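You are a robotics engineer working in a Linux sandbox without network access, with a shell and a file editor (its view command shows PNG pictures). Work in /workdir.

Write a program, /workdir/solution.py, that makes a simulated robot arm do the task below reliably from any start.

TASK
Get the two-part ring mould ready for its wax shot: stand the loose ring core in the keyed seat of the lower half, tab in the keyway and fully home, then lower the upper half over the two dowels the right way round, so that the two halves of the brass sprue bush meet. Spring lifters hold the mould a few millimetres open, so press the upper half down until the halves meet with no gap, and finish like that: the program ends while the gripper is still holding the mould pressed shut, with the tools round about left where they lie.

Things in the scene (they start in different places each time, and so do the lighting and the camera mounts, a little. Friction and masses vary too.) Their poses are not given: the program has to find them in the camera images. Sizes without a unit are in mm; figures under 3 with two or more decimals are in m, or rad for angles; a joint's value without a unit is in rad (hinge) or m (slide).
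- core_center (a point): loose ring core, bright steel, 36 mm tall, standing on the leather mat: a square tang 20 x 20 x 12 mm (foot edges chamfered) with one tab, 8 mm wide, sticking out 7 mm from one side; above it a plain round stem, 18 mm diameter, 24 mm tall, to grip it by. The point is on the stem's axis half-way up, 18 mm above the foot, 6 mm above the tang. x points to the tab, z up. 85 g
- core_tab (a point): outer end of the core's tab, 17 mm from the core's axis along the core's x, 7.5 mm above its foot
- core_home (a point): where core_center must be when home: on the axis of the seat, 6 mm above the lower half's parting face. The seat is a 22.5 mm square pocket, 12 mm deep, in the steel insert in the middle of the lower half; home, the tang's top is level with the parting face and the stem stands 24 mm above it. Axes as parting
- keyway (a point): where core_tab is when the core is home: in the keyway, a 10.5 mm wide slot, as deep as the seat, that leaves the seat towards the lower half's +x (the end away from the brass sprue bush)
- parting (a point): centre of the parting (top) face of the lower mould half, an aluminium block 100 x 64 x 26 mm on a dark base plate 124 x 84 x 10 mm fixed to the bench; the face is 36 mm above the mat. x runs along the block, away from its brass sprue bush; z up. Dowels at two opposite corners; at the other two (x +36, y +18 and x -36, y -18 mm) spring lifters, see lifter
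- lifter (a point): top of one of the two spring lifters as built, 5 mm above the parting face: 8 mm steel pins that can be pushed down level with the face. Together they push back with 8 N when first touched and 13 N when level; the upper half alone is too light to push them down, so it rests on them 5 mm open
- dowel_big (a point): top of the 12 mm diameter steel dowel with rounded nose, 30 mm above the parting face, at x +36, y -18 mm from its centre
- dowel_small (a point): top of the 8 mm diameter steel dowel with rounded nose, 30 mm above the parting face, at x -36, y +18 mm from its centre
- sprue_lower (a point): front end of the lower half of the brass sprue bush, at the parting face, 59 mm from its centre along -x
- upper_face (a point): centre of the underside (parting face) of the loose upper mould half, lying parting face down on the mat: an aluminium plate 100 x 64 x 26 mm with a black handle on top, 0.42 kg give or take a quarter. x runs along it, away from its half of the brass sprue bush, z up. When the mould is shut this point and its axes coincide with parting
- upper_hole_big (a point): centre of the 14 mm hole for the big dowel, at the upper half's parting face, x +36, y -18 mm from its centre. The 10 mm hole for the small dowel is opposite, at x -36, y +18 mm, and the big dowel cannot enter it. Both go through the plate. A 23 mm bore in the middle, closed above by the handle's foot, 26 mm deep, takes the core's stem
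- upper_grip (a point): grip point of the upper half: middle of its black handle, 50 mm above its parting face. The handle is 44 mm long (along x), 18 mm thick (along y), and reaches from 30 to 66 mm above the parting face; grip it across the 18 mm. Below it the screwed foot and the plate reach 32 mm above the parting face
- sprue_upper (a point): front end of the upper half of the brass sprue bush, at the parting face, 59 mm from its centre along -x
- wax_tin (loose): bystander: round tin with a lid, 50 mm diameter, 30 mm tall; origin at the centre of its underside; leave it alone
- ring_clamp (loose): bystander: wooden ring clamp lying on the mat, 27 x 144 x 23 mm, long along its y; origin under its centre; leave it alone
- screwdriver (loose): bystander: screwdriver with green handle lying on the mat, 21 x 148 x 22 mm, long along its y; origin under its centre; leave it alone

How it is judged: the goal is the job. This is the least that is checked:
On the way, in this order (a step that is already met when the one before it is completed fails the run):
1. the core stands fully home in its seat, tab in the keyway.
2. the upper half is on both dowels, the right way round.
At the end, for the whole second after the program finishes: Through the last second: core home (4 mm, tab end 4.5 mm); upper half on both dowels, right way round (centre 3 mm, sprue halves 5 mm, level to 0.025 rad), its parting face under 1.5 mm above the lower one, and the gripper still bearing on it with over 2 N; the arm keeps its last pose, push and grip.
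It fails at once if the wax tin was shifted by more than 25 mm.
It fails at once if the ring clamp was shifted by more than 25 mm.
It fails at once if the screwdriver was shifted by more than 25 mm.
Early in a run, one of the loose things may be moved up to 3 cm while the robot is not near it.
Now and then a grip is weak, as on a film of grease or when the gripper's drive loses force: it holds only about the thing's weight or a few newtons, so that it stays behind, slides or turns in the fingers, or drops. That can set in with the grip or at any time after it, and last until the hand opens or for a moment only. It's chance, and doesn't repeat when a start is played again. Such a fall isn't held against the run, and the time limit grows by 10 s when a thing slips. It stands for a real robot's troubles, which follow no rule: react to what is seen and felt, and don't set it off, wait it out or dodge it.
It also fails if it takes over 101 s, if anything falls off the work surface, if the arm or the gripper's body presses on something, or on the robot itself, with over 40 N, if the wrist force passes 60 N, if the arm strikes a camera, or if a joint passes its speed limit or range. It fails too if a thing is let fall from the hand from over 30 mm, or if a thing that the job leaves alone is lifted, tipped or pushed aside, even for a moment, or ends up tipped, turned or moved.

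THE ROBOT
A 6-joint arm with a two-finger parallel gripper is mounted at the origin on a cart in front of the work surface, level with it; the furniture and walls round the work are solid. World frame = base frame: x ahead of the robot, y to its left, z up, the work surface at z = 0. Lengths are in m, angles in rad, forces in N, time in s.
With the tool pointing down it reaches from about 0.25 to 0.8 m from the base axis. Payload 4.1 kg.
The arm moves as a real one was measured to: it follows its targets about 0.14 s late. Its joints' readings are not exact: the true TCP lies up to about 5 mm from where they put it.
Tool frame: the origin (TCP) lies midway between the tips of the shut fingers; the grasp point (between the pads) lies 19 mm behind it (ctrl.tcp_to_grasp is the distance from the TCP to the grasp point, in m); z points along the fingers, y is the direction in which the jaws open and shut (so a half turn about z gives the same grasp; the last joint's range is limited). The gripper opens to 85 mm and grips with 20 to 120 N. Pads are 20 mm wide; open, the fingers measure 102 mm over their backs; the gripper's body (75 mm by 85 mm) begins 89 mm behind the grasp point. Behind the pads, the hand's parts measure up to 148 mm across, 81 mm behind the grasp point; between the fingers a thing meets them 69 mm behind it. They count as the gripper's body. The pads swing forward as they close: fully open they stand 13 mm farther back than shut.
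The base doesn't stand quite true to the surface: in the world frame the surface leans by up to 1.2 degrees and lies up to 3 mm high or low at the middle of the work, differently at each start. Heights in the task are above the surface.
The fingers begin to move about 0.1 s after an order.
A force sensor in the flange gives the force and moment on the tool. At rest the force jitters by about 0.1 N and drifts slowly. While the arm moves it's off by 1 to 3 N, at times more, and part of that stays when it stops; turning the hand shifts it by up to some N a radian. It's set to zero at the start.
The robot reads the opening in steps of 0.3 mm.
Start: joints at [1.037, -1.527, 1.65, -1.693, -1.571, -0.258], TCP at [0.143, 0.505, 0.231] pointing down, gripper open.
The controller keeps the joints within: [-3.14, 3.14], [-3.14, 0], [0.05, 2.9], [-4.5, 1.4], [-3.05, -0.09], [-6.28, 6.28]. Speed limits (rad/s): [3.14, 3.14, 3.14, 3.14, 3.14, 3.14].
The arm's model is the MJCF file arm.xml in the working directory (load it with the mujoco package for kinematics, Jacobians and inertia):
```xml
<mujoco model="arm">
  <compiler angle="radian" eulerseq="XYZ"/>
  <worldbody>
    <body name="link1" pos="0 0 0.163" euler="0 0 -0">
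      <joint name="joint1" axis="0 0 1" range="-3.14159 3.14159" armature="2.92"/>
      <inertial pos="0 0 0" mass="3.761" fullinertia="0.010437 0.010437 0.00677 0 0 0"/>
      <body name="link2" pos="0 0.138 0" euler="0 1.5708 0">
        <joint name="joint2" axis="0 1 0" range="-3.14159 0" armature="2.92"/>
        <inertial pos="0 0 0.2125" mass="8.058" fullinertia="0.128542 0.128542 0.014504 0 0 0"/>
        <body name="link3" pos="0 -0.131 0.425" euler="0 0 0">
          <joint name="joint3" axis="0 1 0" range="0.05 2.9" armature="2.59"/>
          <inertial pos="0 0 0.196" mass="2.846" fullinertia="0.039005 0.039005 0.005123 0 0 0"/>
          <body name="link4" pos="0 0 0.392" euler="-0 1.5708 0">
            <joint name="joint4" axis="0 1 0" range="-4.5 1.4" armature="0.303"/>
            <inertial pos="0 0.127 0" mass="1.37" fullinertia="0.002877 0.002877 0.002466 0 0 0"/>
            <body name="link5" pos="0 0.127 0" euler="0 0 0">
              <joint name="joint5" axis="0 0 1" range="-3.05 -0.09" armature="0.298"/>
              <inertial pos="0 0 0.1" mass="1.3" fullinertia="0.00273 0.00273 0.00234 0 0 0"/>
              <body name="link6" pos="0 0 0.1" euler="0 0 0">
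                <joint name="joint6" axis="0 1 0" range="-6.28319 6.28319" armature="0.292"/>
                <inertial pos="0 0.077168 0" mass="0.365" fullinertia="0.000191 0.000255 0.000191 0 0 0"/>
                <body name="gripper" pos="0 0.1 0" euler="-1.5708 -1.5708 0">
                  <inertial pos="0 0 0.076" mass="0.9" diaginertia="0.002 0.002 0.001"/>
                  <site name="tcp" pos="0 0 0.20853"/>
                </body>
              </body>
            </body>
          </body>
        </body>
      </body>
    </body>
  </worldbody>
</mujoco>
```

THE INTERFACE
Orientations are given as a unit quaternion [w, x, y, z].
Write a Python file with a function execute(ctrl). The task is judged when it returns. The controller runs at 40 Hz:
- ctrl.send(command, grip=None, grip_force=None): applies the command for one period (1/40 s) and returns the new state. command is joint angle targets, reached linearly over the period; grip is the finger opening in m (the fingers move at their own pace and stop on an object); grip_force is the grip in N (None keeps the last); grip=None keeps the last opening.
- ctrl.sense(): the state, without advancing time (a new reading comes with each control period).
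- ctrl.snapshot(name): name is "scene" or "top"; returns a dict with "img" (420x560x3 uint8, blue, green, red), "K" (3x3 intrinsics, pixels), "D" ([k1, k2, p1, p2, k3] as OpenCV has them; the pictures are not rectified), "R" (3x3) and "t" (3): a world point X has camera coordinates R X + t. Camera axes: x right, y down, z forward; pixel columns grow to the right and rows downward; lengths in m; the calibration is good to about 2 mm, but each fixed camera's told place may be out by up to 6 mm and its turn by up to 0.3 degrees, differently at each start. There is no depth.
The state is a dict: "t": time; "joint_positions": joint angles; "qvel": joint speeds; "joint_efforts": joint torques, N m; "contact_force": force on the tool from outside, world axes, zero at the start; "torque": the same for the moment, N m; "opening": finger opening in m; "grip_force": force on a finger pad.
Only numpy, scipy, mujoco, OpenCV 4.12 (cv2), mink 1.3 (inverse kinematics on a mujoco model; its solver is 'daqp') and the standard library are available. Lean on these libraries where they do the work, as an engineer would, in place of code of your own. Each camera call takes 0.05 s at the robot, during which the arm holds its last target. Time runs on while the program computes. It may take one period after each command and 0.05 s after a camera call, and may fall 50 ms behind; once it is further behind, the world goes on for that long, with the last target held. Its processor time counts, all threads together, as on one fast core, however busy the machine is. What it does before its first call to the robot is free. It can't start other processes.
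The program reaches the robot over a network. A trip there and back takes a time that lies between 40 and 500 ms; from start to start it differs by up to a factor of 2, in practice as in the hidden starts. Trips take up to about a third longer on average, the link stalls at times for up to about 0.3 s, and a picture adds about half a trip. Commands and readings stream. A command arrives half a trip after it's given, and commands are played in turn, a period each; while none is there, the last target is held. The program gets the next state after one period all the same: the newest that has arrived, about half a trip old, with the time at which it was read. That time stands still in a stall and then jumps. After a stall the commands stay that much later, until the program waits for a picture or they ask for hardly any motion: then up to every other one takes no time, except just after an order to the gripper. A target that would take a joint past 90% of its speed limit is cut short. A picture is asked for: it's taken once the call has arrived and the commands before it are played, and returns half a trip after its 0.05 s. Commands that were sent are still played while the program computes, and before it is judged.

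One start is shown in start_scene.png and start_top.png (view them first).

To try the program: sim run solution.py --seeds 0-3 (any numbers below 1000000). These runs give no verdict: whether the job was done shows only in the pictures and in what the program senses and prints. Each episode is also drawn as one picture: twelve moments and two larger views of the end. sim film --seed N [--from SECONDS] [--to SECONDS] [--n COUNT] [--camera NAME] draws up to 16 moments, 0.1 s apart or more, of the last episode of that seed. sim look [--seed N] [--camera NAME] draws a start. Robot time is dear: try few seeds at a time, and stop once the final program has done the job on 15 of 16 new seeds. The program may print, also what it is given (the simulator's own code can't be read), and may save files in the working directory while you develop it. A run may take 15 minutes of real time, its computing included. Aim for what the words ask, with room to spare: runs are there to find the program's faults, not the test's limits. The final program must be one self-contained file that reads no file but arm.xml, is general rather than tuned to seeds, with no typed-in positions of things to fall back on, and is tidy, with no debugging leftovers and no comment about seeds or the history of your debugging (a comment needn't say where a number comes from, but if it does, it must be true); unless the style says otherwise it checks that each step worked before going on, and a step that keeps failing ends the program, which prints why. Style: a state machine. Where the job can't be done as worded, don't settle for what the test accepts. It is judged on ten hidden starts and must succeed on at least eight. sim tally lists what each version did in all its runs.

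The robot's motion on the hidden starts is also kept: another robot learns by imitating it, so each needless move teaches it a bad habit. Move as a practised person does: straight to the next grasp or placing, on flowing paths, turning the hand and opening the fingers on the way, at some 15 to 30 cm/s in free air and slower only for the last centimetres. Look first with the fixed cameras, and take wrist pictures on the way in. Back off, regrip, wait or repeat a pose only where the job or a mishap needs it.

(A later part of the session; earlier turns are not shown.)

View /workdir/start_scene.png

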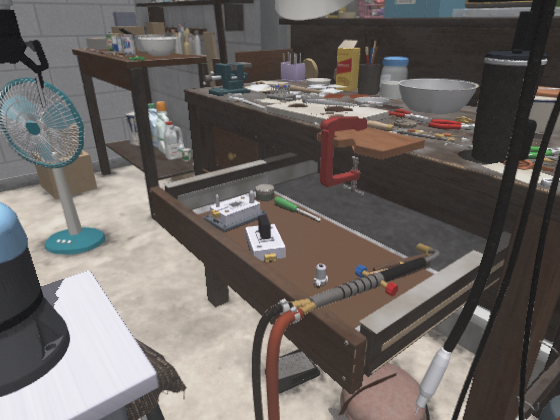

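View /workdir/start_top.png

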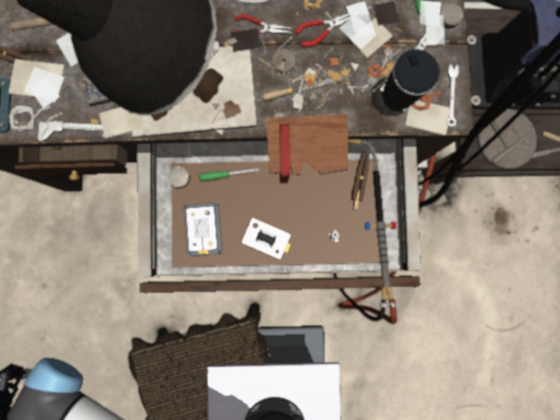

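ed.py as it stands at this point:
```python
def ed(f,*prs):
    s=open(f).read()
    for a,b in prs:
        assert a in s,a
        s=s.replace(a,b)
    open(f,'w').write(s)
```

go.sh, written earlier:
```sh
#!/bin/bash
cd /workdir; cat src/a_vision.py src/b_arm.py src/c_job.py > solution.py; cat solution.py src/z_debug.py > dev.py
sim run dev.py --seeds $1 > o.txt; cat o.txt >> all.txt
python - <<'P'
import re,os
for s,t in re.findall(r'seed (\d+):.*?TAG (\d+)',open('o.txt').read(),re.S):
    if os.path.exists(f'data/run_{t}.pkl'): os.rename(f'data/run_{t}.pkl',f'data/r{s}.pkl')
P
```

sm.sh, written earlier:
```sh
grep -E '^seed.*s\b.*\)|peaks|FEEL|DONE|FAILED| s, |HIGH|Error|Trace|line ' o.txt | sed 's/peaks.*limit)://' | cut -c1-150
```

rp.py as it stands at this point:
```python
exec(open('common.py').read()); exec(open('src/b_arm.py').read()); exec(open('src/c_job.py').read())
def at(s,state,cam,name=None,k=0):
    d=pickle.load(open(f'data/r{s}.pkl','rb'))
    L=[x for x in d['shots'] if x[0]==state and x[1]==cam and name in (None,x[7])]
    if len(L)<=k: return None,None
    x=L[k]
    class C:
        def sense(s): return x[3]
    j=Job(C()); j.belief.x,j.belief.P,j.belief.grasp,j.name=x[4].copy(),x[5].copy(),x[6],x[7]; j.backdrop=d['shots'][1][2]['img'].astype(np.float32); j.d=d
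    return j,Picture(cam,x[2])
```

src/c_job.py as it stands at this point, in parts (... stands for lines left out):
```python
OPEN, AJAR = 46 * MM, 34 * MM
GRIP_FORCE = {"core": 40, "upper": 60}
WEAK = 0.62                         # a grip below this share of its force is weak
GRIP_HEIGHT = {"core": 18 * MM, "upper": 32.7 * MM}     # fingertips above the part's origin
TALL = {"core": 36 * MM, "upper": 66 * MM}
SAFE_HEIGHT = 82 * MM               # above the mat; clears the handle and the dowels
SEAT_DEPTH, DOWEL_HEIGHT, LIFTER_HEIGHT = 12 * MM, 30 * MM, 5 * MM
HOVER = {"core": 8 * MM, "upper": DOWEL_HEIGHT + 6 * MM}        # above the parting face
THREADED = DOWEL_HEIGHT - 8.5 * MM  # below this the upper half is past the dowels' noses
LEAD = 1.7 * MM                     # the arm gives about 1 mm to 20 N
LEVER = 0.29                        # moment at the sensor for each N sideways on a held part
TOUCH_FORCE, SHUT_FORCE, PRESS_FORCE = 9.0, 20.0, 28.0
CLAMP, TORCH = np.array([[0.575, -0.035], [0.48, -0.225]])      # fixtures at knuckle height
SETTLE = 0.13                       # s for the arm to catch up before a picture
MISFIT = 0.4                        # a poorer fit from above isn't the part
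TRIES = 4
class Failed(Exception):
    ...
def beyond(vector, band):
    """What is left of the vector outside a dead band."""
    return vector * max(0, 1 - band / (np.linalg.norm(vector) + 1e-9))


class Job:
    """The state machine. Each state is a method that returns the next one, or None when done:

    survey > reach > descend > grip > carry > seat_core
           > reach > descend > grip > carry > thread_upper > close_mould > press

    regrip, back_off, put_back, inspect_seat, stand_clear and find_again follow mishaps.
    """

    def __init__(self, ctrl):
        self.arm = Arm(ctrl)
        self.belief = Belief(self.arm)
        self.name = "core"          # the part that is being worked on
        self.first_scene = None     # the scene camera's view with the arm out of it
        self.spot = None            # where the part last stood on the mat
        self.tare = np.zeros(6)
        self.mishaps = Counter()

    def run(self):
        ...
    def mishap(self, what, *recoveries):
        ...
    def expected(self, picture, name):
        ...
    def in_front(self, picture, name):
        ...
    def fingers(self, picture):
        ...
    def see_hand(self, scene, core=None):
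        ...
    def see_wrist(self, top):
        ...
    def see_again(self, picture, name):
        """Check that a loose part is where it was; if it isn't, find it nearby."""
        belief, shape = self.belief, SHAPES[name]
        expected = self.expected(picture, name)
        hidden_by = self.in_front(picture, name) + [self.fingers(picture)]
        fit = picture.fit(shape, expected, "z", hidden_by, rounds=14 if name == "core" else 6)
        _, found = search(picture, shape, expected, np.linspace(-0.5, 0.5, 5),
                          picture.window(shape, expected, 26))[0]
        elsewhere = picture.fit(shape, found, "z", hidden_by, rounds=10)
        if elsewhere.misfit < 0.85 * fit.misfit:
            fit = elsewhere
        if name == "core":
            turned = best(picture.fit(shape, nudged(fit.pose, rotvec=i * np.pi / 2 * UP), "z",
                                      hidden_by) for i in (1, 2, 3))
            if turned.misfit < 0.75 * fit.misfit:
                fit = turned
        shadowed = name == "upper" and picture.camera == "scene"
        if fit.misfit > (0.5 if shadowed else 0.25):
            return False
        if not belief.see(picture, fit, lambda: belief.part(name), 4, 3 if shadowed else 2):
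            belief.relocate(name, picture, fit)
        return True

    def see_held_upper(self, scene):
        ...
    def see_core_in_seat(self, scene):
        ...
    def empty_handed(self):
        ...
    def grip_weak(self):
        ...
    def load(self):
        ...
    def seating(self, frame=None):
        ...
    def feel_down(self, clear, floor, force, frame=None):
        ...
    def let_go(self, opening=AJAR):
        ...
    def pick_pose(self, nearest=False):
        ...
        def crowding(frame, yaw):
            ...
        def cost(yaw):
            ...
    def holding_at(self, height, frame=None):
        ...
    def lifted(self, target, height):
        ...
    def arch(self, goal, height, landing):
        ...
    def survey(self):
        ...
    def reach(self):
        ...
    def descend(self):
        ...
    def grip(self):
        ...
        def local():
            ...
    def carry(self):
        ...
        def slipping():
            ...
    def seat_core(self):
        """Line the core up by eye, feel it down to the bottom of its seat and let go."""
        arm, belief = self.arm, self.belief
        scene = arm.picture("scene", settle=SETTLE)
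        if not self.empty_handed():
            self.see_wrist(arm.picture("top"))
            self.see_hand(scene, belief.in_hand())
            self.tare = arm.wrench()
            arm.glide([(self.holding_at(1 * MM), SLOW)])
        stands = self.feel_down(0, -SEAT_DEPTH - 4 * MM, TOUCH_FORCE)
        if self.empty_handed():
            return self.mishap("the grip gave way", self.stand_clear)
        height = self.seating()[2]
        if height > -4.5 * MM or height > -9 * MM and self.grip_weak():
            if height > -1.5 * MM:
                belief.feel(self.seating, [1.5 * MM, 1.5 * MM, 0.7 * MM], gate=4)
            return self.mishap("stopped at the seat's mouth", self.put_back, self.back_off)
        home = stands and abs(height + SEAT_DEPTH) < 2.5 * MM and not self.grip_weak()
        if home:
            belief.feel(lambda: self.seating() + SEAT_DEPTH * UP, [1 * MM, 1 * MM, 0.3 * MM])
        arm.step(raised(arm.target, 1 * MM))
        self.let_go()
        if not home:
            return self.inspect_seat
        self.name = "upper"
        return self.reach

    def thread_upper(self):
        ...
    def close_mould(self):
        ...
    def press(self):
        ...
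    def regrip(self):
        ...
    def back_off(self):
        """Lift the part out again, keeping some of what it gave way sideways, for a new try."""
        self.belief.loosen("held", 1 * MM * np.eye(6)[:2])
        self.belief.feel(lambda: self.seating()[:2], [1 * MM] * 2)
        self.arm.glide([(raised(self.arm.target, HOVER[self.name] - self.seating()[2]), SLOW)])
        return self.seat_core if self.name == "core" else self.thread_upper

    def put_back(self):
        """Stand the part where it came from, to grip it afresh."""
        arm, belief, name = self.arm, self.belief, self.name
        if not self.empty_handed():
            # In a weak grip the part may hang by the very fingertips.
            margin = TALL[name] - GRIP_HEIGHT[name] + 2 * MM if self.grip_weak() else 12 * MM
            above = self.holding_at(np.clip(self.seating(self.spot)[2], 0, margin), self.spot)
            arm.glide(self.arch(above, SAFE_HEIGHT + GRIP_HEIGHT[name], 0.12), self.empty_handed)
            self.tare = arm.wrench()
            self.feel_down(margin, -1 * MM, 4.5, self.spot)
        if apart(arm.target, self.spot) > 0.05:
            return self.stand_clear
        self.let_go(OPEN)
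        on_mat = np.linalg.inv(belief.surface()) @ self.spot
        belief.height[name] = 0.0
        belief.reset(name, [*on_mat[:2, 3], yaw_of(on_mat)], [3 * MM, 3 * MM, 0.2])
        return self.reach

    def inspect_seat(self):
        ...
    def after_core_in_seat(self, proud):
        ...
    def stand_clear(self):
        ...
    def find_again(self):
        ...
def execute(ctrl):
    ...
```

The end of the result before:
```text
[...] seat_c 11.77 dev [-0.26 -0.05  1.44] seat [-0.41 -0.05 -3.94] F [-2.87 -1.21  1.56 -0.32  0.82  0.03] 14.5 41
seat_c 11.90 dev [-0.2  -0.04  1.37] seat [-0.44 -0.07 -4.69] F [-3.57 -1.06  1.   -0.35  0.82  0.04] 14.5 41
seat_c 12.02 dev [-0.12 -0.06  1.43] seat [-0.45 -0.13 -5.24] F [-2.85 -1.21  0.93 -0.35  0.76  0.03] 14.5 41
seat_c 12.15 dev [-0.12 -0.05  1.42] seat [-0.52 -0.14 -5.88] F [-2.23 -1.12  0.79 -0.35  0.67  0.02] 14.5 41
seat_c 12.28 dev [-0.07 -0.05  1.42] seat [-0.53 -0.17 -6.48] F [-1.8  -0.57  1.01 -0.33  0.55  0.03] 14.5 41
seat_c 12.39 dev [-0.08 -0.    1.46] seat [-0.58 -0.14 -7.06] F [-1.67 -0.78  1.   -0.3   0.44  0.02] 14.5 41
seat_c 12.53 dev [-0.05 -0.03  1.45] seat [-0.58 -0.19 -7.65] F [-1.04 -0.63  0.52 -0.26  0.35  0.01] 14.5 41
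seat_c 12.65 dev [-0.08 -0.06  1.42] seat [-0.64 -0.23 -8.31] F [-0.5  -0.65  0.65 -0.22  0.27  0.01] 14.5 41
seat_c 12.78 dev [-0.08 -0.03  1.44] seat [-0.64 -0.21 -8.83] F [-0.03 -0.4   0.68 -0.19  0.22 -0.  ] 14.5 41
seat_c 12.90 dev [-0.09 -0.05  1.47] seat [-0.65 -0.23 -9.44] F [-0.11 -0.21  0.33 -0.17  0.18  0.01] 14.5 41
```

```bash
cd /workdir; python - <<'E'
from ed import ed
ed('src/c_job.py',('0.75 * fit','0.7 * fit'),('''        if not belief.see(picture, fit, lambda: belief.part(name), 4, 3 if shadowed else 2):
            belief.relocate(name, picture, fit)
        return True
''','''        for move in ([0, 0, 0], [0.05, 0.05, 0.015]):       # it has stayed, or only shifted
            belief.loosen(name, np.diag(move))
            if belief.see(picture, fit, lambda: belief.part(name), 4, 3 if shadowed else 2):
                return True
        belief.relocate(name, picture, fit)
        return True
'''),('''            return self.mishap("stopped at the seat's mouth", self.put_back, self.back_off)''','''            return self.mishap("stopped at the seat's mouth",
                               self.put_back, self.twist_core, self.twist_core)'''),
('''    def put_back(self):''','''    def twist_core(self):
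        """The tab may be landing beside the keyway: try a little to one side, then the other."""
        self.belief.grasp = nudged(self.belief.grasp, rotvec=self.twist * UP)
        self.twist *= -2
        return self.back_off

    def put_back(self):'''),('''        self.mishaps = Counter()
''','''        self.twist = 0.09
        self.mishaps = Counter()
'''),('regrip, back_off, put_back, inspect_seat, stand_clear and find_again follow mishaps.','The other states follow mishaps only.'))
E
./go.sh 207,300-307; bash sm.sh | grep -v 'FEEL False'
```

```text
seed 207: ran (34.05 s, 1.23 s of it while the program computed)
   {'wrist_N': 30.68, 'joint_speed': 0.45}
       FEEL True [  0.34  -0.43 -12.73] load [-2.64 -1.06  9.8  -0.28  0.77  0.01] maxside 2.8 3.6s
    19.9 s, upper: the grip gave way
       FEEL True [ 0.25 -0.26  0.1 ] load [-7.03 -2.53 26.6  -0.71  2.39 -0.04] maxside 7.5 2.2s
    DONE [ 0.23 -0.26  0.04] [-6.65 -2.26 29.38 -0.53  2.28 -0.03]
seed 300: ran (27.15 s, 1.16 s of it while the program computed)
   {'wrist_N': 26.8, 'joint_speed': 0.6}
       FEEL True [  0.51  -0.01 -12.26] load [-2.06  0.91 10.63  0.12  0.57  0.01] maxside 2.2 3.4s
       FEEL True [ 0.65 -0.06  0.02] load [-4.27 -0.63 20.2   0.14  1.2   0.03] maxside 4.3 2.2s
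    DONE [ 0.97 -0.09 -0.09] [-5.31 -0.97 28.85  0.26  1.52  0.06]
seed 301: ran (26.66 s, 1.23 s of it while the program computed)
   {'wrist_N': 27.1, 'joint_speed': 0.65}
       FEEL True [  0.51   0.03 -12.02] load [-3.04  1.73 16.72  0.58  1.3  -0.05] maxside 3.5 2.9s
       FEEL True [ 1.43  0.34 -0.47] load [-3.38 -0.96 21.61  0.18  1.44 -0.  ] maxside 3.5 2.3s
    DONE [ 1.54  0.17 -0.68] [-5.07 -1.13 29.21  0.21  2.01  0.05]
seed 302: ran (30.39 s, 1.22 s of it while the program computed)
   {'wrist_N': 33.57, 'joint_speed': 0.64}
    7.7 s, core: the grip is weak
       FEEL True [  0.29  -0.12 -12.12] load [-3.02  0.45 10.46  0.24  1.04  0.02] maxside 3.1 3.7s
       FEEL True [ 0.41 -0.18 -0.25] load [-4.82 -0.64 20.23  0.21  1.21  0.03] maxside 4.9 2.5s
    DONE [ 0.85 -0.27 -0.32] [-6.09  0.15 32.01  0.53  1.68  0.02]
seed 303: ran (25.76 s, 1.24 s of it while the program computed)
   {'wrist_N': 26.71, 'joint_speed': 0.6}
       FEEL True [  0.58  -0.06 -12.35] load [-0.7   0.45 10.47  0.1   0.46 -0.01] maxside 1.2 2.9s
       FEEL True [ 0.73 -0.06  0.83] load [-3.32  1.28 23.56  0.4   1.31  0.  ] maxside 3.6 1.8s
    DONE [ 1.02 -0.04  0.78] [-4.01  2.05 30.41  0.56  1.68 -0.02]
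seed 304: ran (25.71 s, 1.1 s of it while the program computed)
   {'wrist_N': 27.58, 'joint_speed': 0.44}
       FEEL True [  0.42  -0.01 -10.8 ] load [-2.6  -0.7  10.64 -0.14  0.75 -0.  ] maxside 2.7 2.7s
       FEEL True [ 0.63 -0.03  0.21] load [-3.45 -2.11 20.96 -0.22  1.14  0.04] maxside 4.0 1.9s
    DONE [ 0.81 -0.09  0.06] [-4.34 -2.74 28.3  -0.27  1.54  0.06]
seed 305: ran (29.16 s, 1.23 s of it while the program computed)
   {'wrist_N': 28.79, 'joint_speed': 0.43}
    7.4 s, core: the grip is weak
       FEEL True [  0.36  -0.09 -12.05] load [-1.53  0.99  9.23  0.15  0.42  0.01] maxside 1.8 4.0s
       FEEL True [ 0.58 -0.16  0.36] load [-3.67  0.1  20.24  0.25  1.02  0.02] maxside 3.7 2.1s
    DONE [ 1.1  -0.35  0.24] [-4.73  0.38 31.69  0.38  1.43  0.04]
seed 306: ran (27.65 s, 1.12 s of it while the program computed)
   {'wrist_N': 26.31, 'joint_speed': 0.66}
       FEEL True [  0.44  -0.21 -12.1 ] load [-1.83  0.78 10.29  0.1   0.5  -0.01] maxside 2.0 3.5s
       FEEL True [ 0.49 -0.29 -0.33] load [-2.06 -0.43 20.87  0.17  1.18  0.06] maxside 2.1 2.3s
    DONE [ 0.75 -0.46 -0.49] [-3.67  0.16 29.61  0.34  1.64  0.07]
seed 307: ran (29.73 s, 1.17 s of it while the program computed)
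   {'wrist_N': 32.2, 'joint_speed': 0.71}
       FEEL True [ -0.87  -0.06 -11.75] load [-3.36 -0.88 17.46 -0.16  1.14  0.02] maxside 13.3 4.3s
    18.8 s, upper: the grip gave way
       FEEL True [ 0.55 -0.19  0.06] load [-2.95 -1.21 20.16 -0.28  1.18  0.03] maxside 3.2 2.0s
    DONE [ 0.62 -0.3  -0.07] [-5.61 -2.75 29.26 -0.54  2.06  0.01]
```

```bash
cd /workdir; wc -l solution.py; awk 'length>101{print FILENAME": "FNR": "length}' solution.py; grep -n -i -E 'seed|debug|todo|pickle|open\(' solution.py; python - <<'E'
import re,ast
s=open('solution.py').read(); t=ast.parse(s)
names={n.name for n in ast.walk(t) if isinstance(n,(ast.FunctionDef,ast.ClassDef))}|{n.id for n in ast.walk(t) if isinstance(n,ast.Name)}
print([n for n in names if len(re.findall(r'\b'+n+r'\b',s))<2])
E
sim run solution.py --seeds 308-315 | tee f.txt; sed -n '/^# -* the job/,/# ---- looking/p' solution.py
```

```text
1171 solution.py
solution.py: 893: 102
solution.py: 1003: 103
solution.py: 1005: 103
['all', 'isinstance', 'Exception', 'tuple', 'execute', 'slice', 'property', 'bool', 'list']
seed 308: ran (29.78 s, 1.03 s of it while the program computed)
  peaks (forces smoothed over 0.04 s; joint_speed as a share of its limit): {'wrist_N': 38.15, 'joint_speed': 0.58}
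  printed:
    The core is home and the mould is held pressed shut.
seed 309: ran (25.97 s, 1.13 s of it while the program computed)
  peaks (forces smoothed over 0.04 s; joint_speed as a share of its limit): {'wrist_N': 31.65, 'joint_speed': 0.68}
  printed:
    The core is home and the mould is held pressed shut.
seed 310: ran (27.37 s, 1.11 s of it while the program computed)
  peaks (forces smoothed over 0.04 s; joint_speed as a share of its limit): {'wrist_N': 34.39, 'joint_speed': 0.49}
  printed:
    The core is home and the mould is held pressed shut.
seed 311: ran (29.17 s, 1.11 s of it while the program computed)
  peaks (forces smoothed over 0.04 s; joint_speed as a share of its limit): {'wrist_N': 35.09, 'joint_speed': 0.44}
  printed:
    The core is home and the mould is held pressed shut.
seed 312: ran (28.31 s, 1.13 s of it while the program computed)
  peaks (forces smoothed over 0.04 s; joint_speed as a share of its limit): {'wrist_N': 28.02, 'joint_speed': 0.6}
  printed:
    The core is home and the mould is held pressed shut.
seed 313: ran (25.52 s, 1.1 s of it while the program computed)
  peaks (forces smoothed over 0.04 s; joint_speed as a share of its limit): {'wrist_N': 28.19, 'joint_speed': 0.63}
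  printed:
    The core is home and the mould is held pressed shut.
seed 314: ran (30.13 s, 1.18 s of it while the program computed)
  peaks (forces smoothed over 0.04 s; joint_speed as a share of its limit): {'wrist_N': 29.44, 'joint_speed': 0.7}
  printed:
    The core is home and the mould is held pressed shut.
seed 315: ran (43.07 s, 1.29 s of it while the program computed)
  peaks (forces smoothed over 0.04 s; joint_speed as a share of its limit): {'wrist_N': 30.47, 'joint_speed': 0.71}
  printed:
    12.9 s, core: stopped at the seat's mouth
    The core is home and the mould is held pressed shut.
seed 308 drawn, picture: /workdir/pics/film_66_308.png
seed 309 drawn, picture: /workdir/pics/film_66_309.png
seed 310 drawn, picture: /workdir/pics/film_66_310.png
seed 311 drawn, picture: /workdir/pics/film_66_311.png
seed 312 drawn, picture: /workdir/pics/film_66_312.png
seed 313 drawn, picture: /workdir/pics/film_66_313.png
seed 314 drawn, picture: /workdir/pics/film_66_314.png
seed 315 drawn, picture: /workdir/pics/film_66_315.png
8 run
# ---------------------------------------------------------------- the job

OPEN, AJAR = 46 * MM, 34 * MM
GRIP_FORCE = {"core": 40, "upper": 60}
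WEAK = 0.62                         # a grip below this share of its force is weak
GRIP_HEIGHT = {"core": 18 * MM, "upper": 32.7 * MM}     # fingertips above the part's origin
TALL = {"core": 36 * MM, "upper": 66 * MM}
SAFE_HEIGHT = 82 * MM               # above the mat; clears the handle and the dowels
SEAT_DEPTH, DOWEL_HEIGHT, LIFTER_HEIGHT = 12 * MM, 30 * MM, 5 * MM
HOVER = {"core": 8 * MM, "upper": DOWEL_HEIGHT + 6 * MM}        # above the parting face
THREADED = DOWEL_HEIGHT - 8.5 * MM  # below this the upper half is past the dowels' noses
LEAD = 1.7 * MM                     # the arm gives about 1 mm to 20 N
LEVER = 0.29                        # moment at the sensor for each N sideways on a held part
TOUCH_FORCE, SHUT_FORCE, PRESS_FORCE = 9.0, 20.0, 28.0
CLAMP, TORCH = np.array([[0.575, -0.035], [0.48, -0.225]])      # fixtures at knuckle height
SETTLE = 0.13                       # s for the arm to catch up before a picture
MISFIT = 0.4                        # a poorer fit from above isn't the part
TRIES = 4


class Failed(Exception):
    pass


def beyond(vector, band):
    """What is left of the vector outside a dead band."""
    return vector * max(0, 1 - band / (np.linalg.norm(vector) + 1e-9))


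class Job:
    """The state machine. Each state is a method that returns the next one, or None when done:

    survey > reach > descend > grip > carry > seat_core
           > reach > descend > grip > carry > thread_upper > close_mould > press

    The other states follow mishaps only.
    """

    def __init__(self, ctrl):
        self.arm = Arm(ctrl)
        self.belief = Belief(self.arm)
        self.name = "core"          # the part that is being worked on
        self.first_scene = None     # the scene camera's view with the arm out of it
        self.spot = None            # where the part last stood on the mat
        self.tare = np.zeros(6)
        self.twist = 0.09
        self.mishaps = Counter()

    def run(self):
        state = self.survey
        try:
            while state:
                state = state()
            print("The core is home and the mould is held pressed shut.")
        except Failed as reason:
            print(f"Giving up in state {state.__name__}: {reason}")

    def mishap(self, what, *recoveries):
        """Count a mishap and return a recovery, taking them in turn if it comes again."""
        what = f"{self.name}: {what}"
        print(f"{self.arm.state['t']:.1f} s, {what}")
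        self.mishaps[what] += 1
        if self.mishaps[what] >= TRIES:
            raise Failed(f"{what} ({TRIES} times)")
        return recoveries[(self.mishaps[what] - 1) % len(recoveries)]

    # ---- looking
```

```bash
cd /workdir; python - <<'E'
import cv2,glob,numpy as np
a=[];b=[]
for s in range(300,316):
    im=cv2.imread(sorted(glob.glob(f'pics/film_*_{s}.png'))[-1])
    a.append(cv2.resize(im[860:965,785:925],None,fx=3.2,fy=3.2,interpolation=cv2.INTER_CUBIC)); b.append(cv2.resize(im[815:985,160:450],None,fx=1.5,fy=1.5))
g=lambda l:np.vstack([np.hstack(l[i*4:i*4+4]) for i in range(4)])
cv2.imwrite('pics/a.png',g(a));cv2.imwrite('pics/b.png',g(b))
E
sim tally | tail -12
```

View /workdir/pics/a.png

View /workdir/pics/b.png

View /workdir/pics/film_66_315.png

```text
version 3, probe.py: 1 runs, on seeds 8; peak wrist force 61 N, highest fall 0 mm, largest shift of a thing to be left alone 0 mm
version 4, probe.py: 1 runs, on seeds 8; peak wrist force 19 N, highest fall 0 mm, largest shift of a thing to be left alone 0 mm
version 5, dev.py: 2 runs, on seeds 0-1; peak wrist force 45 N, highest fall 0 mm, largest shift of a thing to be left alone 0 mm
version 6, dev.py: 8 runs, on seeds 2-9; peak wrist force 32 N, highest fall 0 mm, largest shift of a thing to be left alone 0 mm
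version 7, dev.py: 4 runs, on seeds 0,2,6,8; peak wrist force 34 N, highest fall 0 mm, largest shift of a thing to be left alone 0 mm
version 8, dev.py: 8 runs, on seeds 0,10-16; peak wrist force 41 N, highest fall 0 mm, largest shift of a thing to be left alone 0 mm
version 9, dev.py: 1 runs, on seeds 17; peak wrist force 26 N, highest fall 6 mm, largest shift of a thing to be left alone 0 mm
version 10, dev.py: 1 runs, on seeds 18; peak wrist force 28 N, highest fall 0 mm, largest shift of a thing to be left alone 0 mm
version 11, dev.py: 1 runs, on seeds 19; peak wrist force 32 N, highest fall 0 mm, largest shift of a thing to be left alone 0 mm
version 12, dev.py: 8 runs, on seeds 200-207; peak wrist force 35 N, highest fall 0 mm, largest shift of a thing to be left alone 0 mm
version 13, dev.py: 9 runs, on seeds 207,300-307; peak wrist force 34 N, highest fall 0 mm, largest shift of a thing to be left alone 0 mm
version 14, solution.py as it stands: 8 runs, on seeds 308-315; peak wrist force 38 N, highest fall 0 mm, largest shift of a thing to be left alone 0 mm
```

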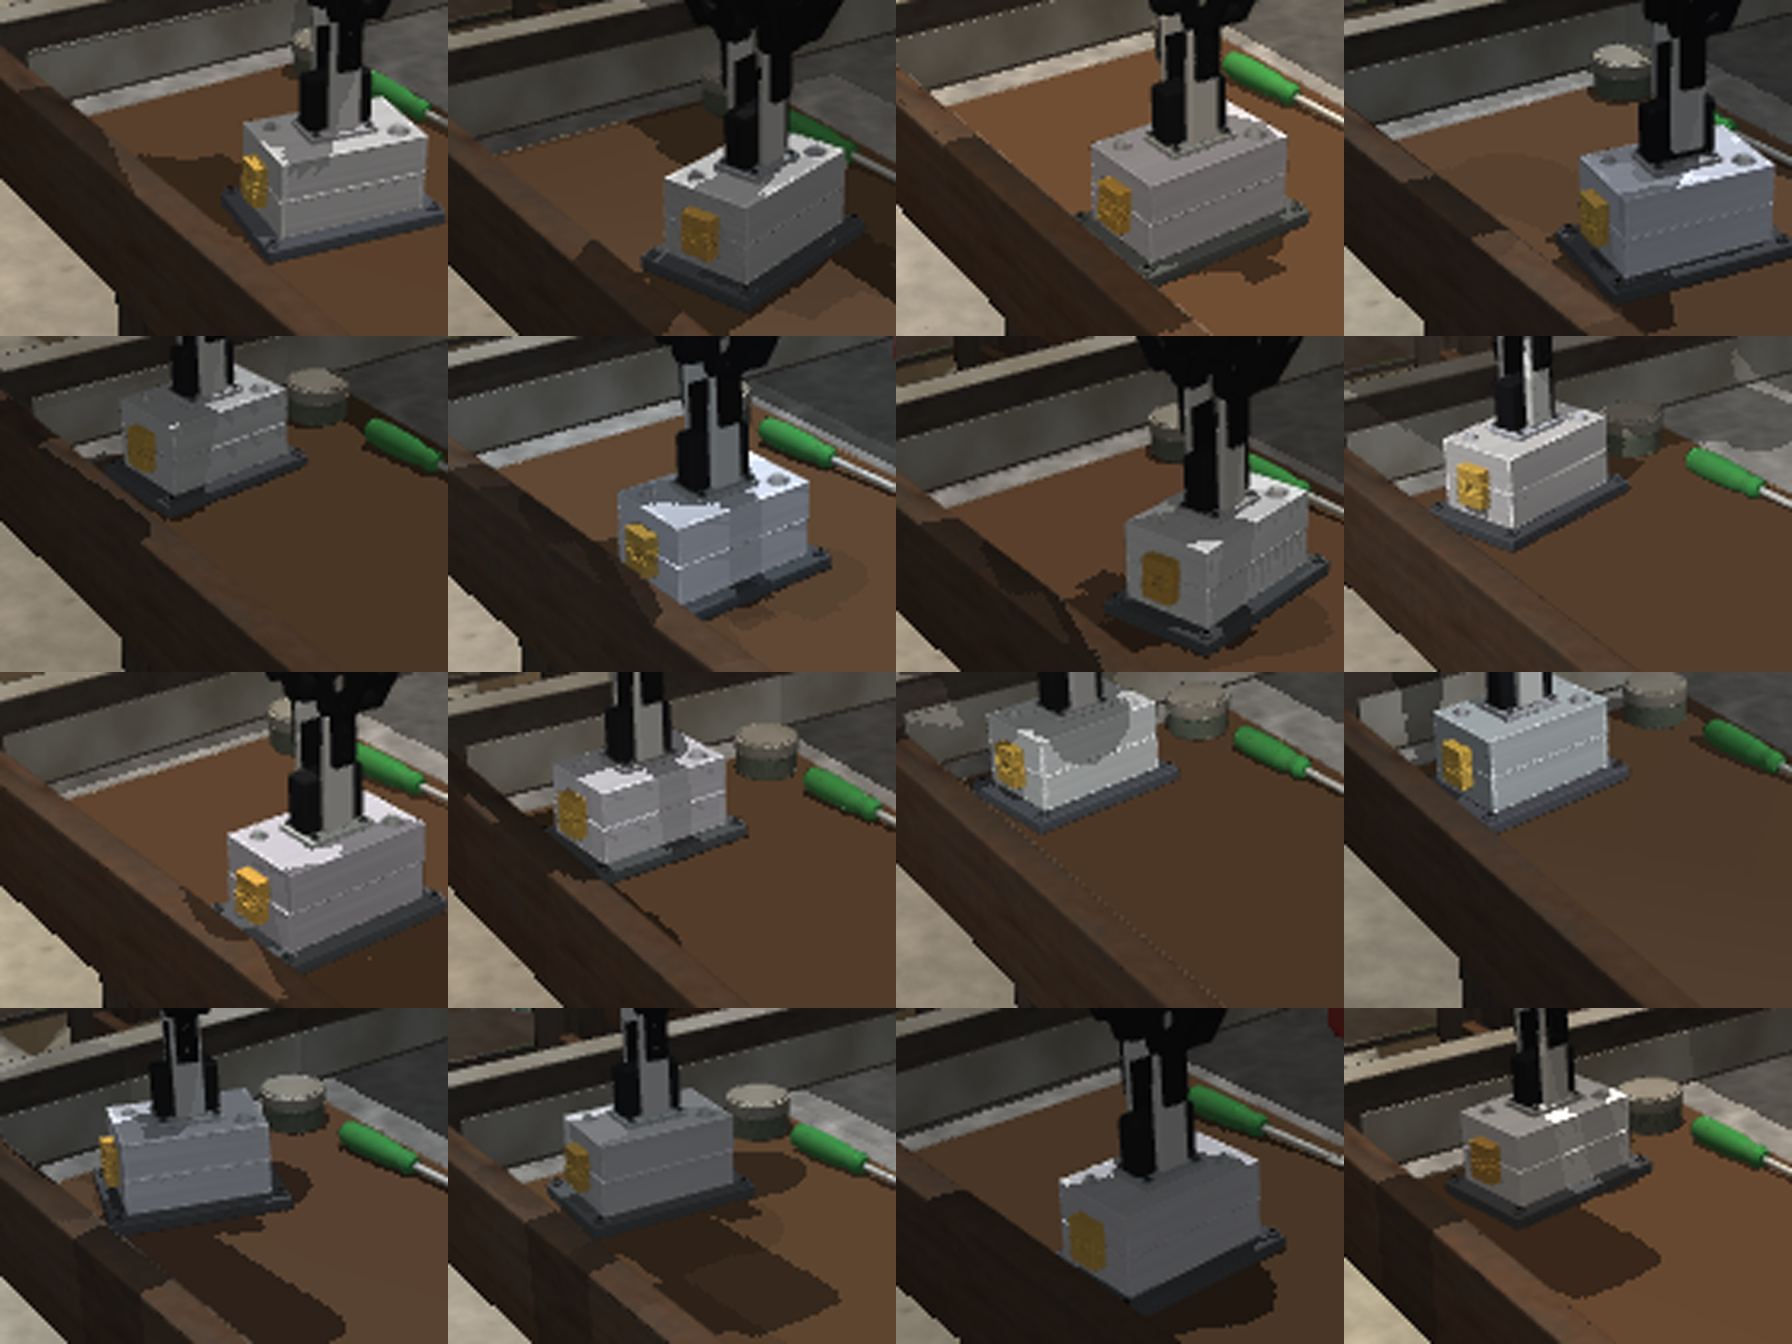

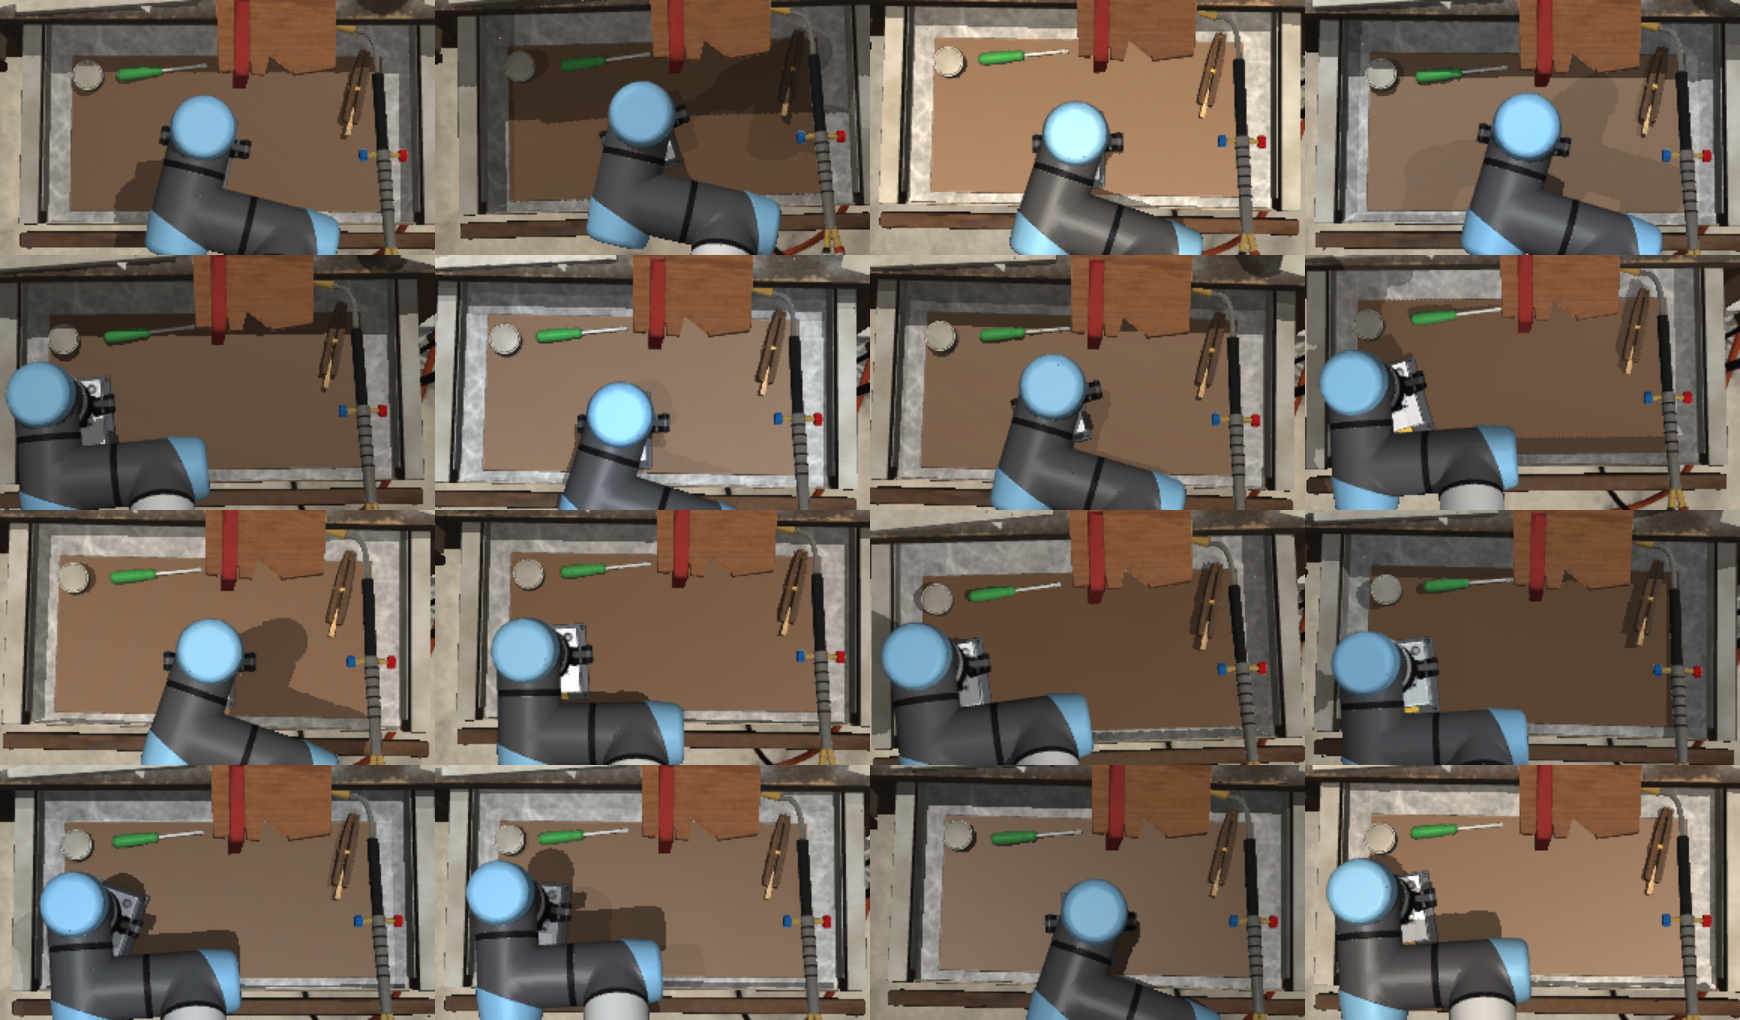

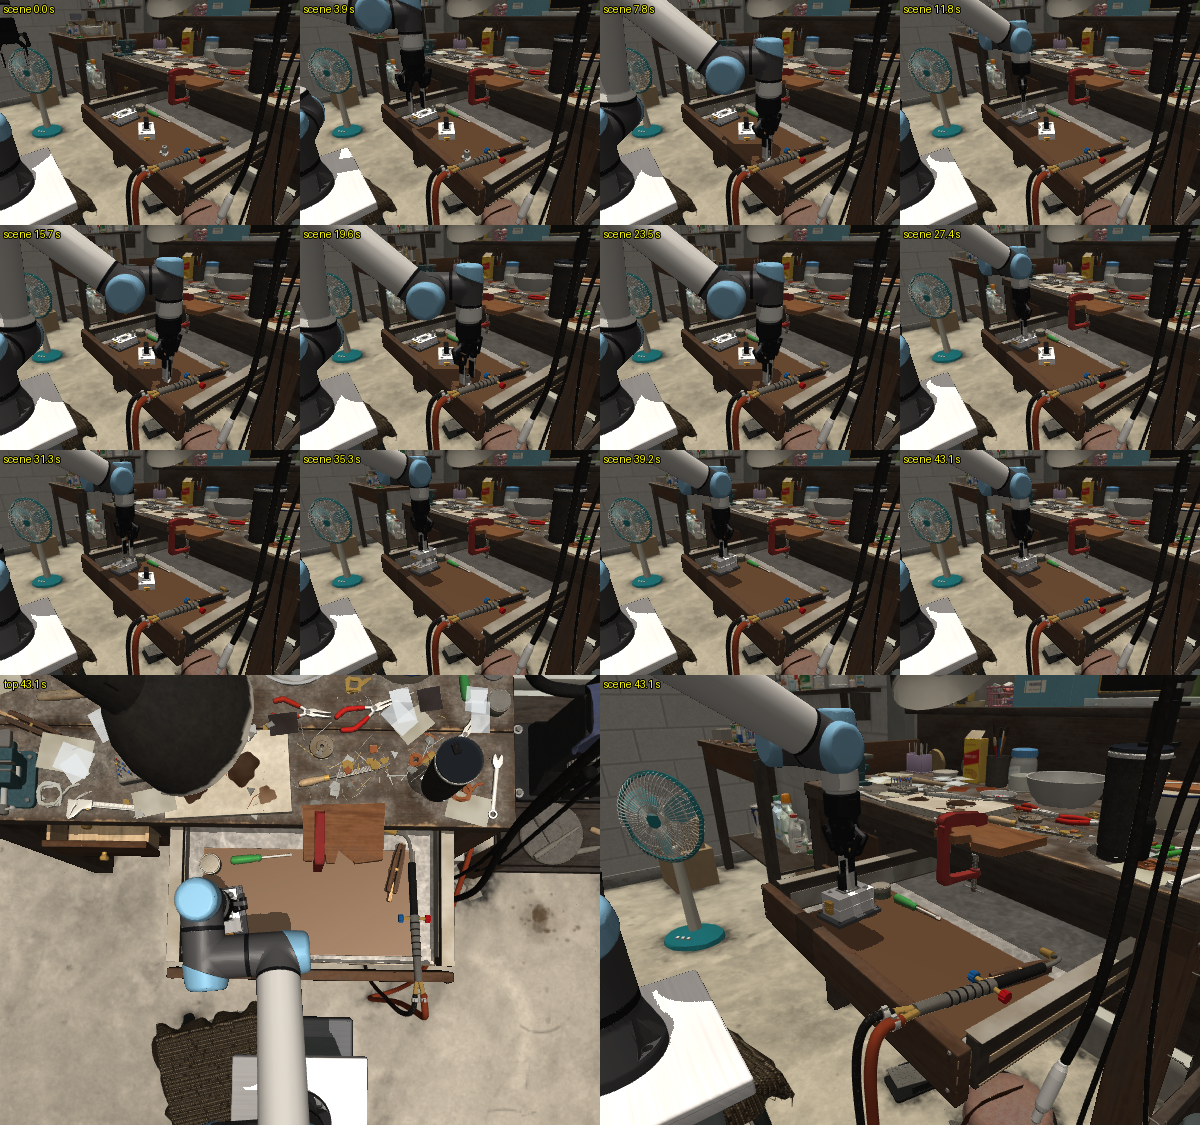

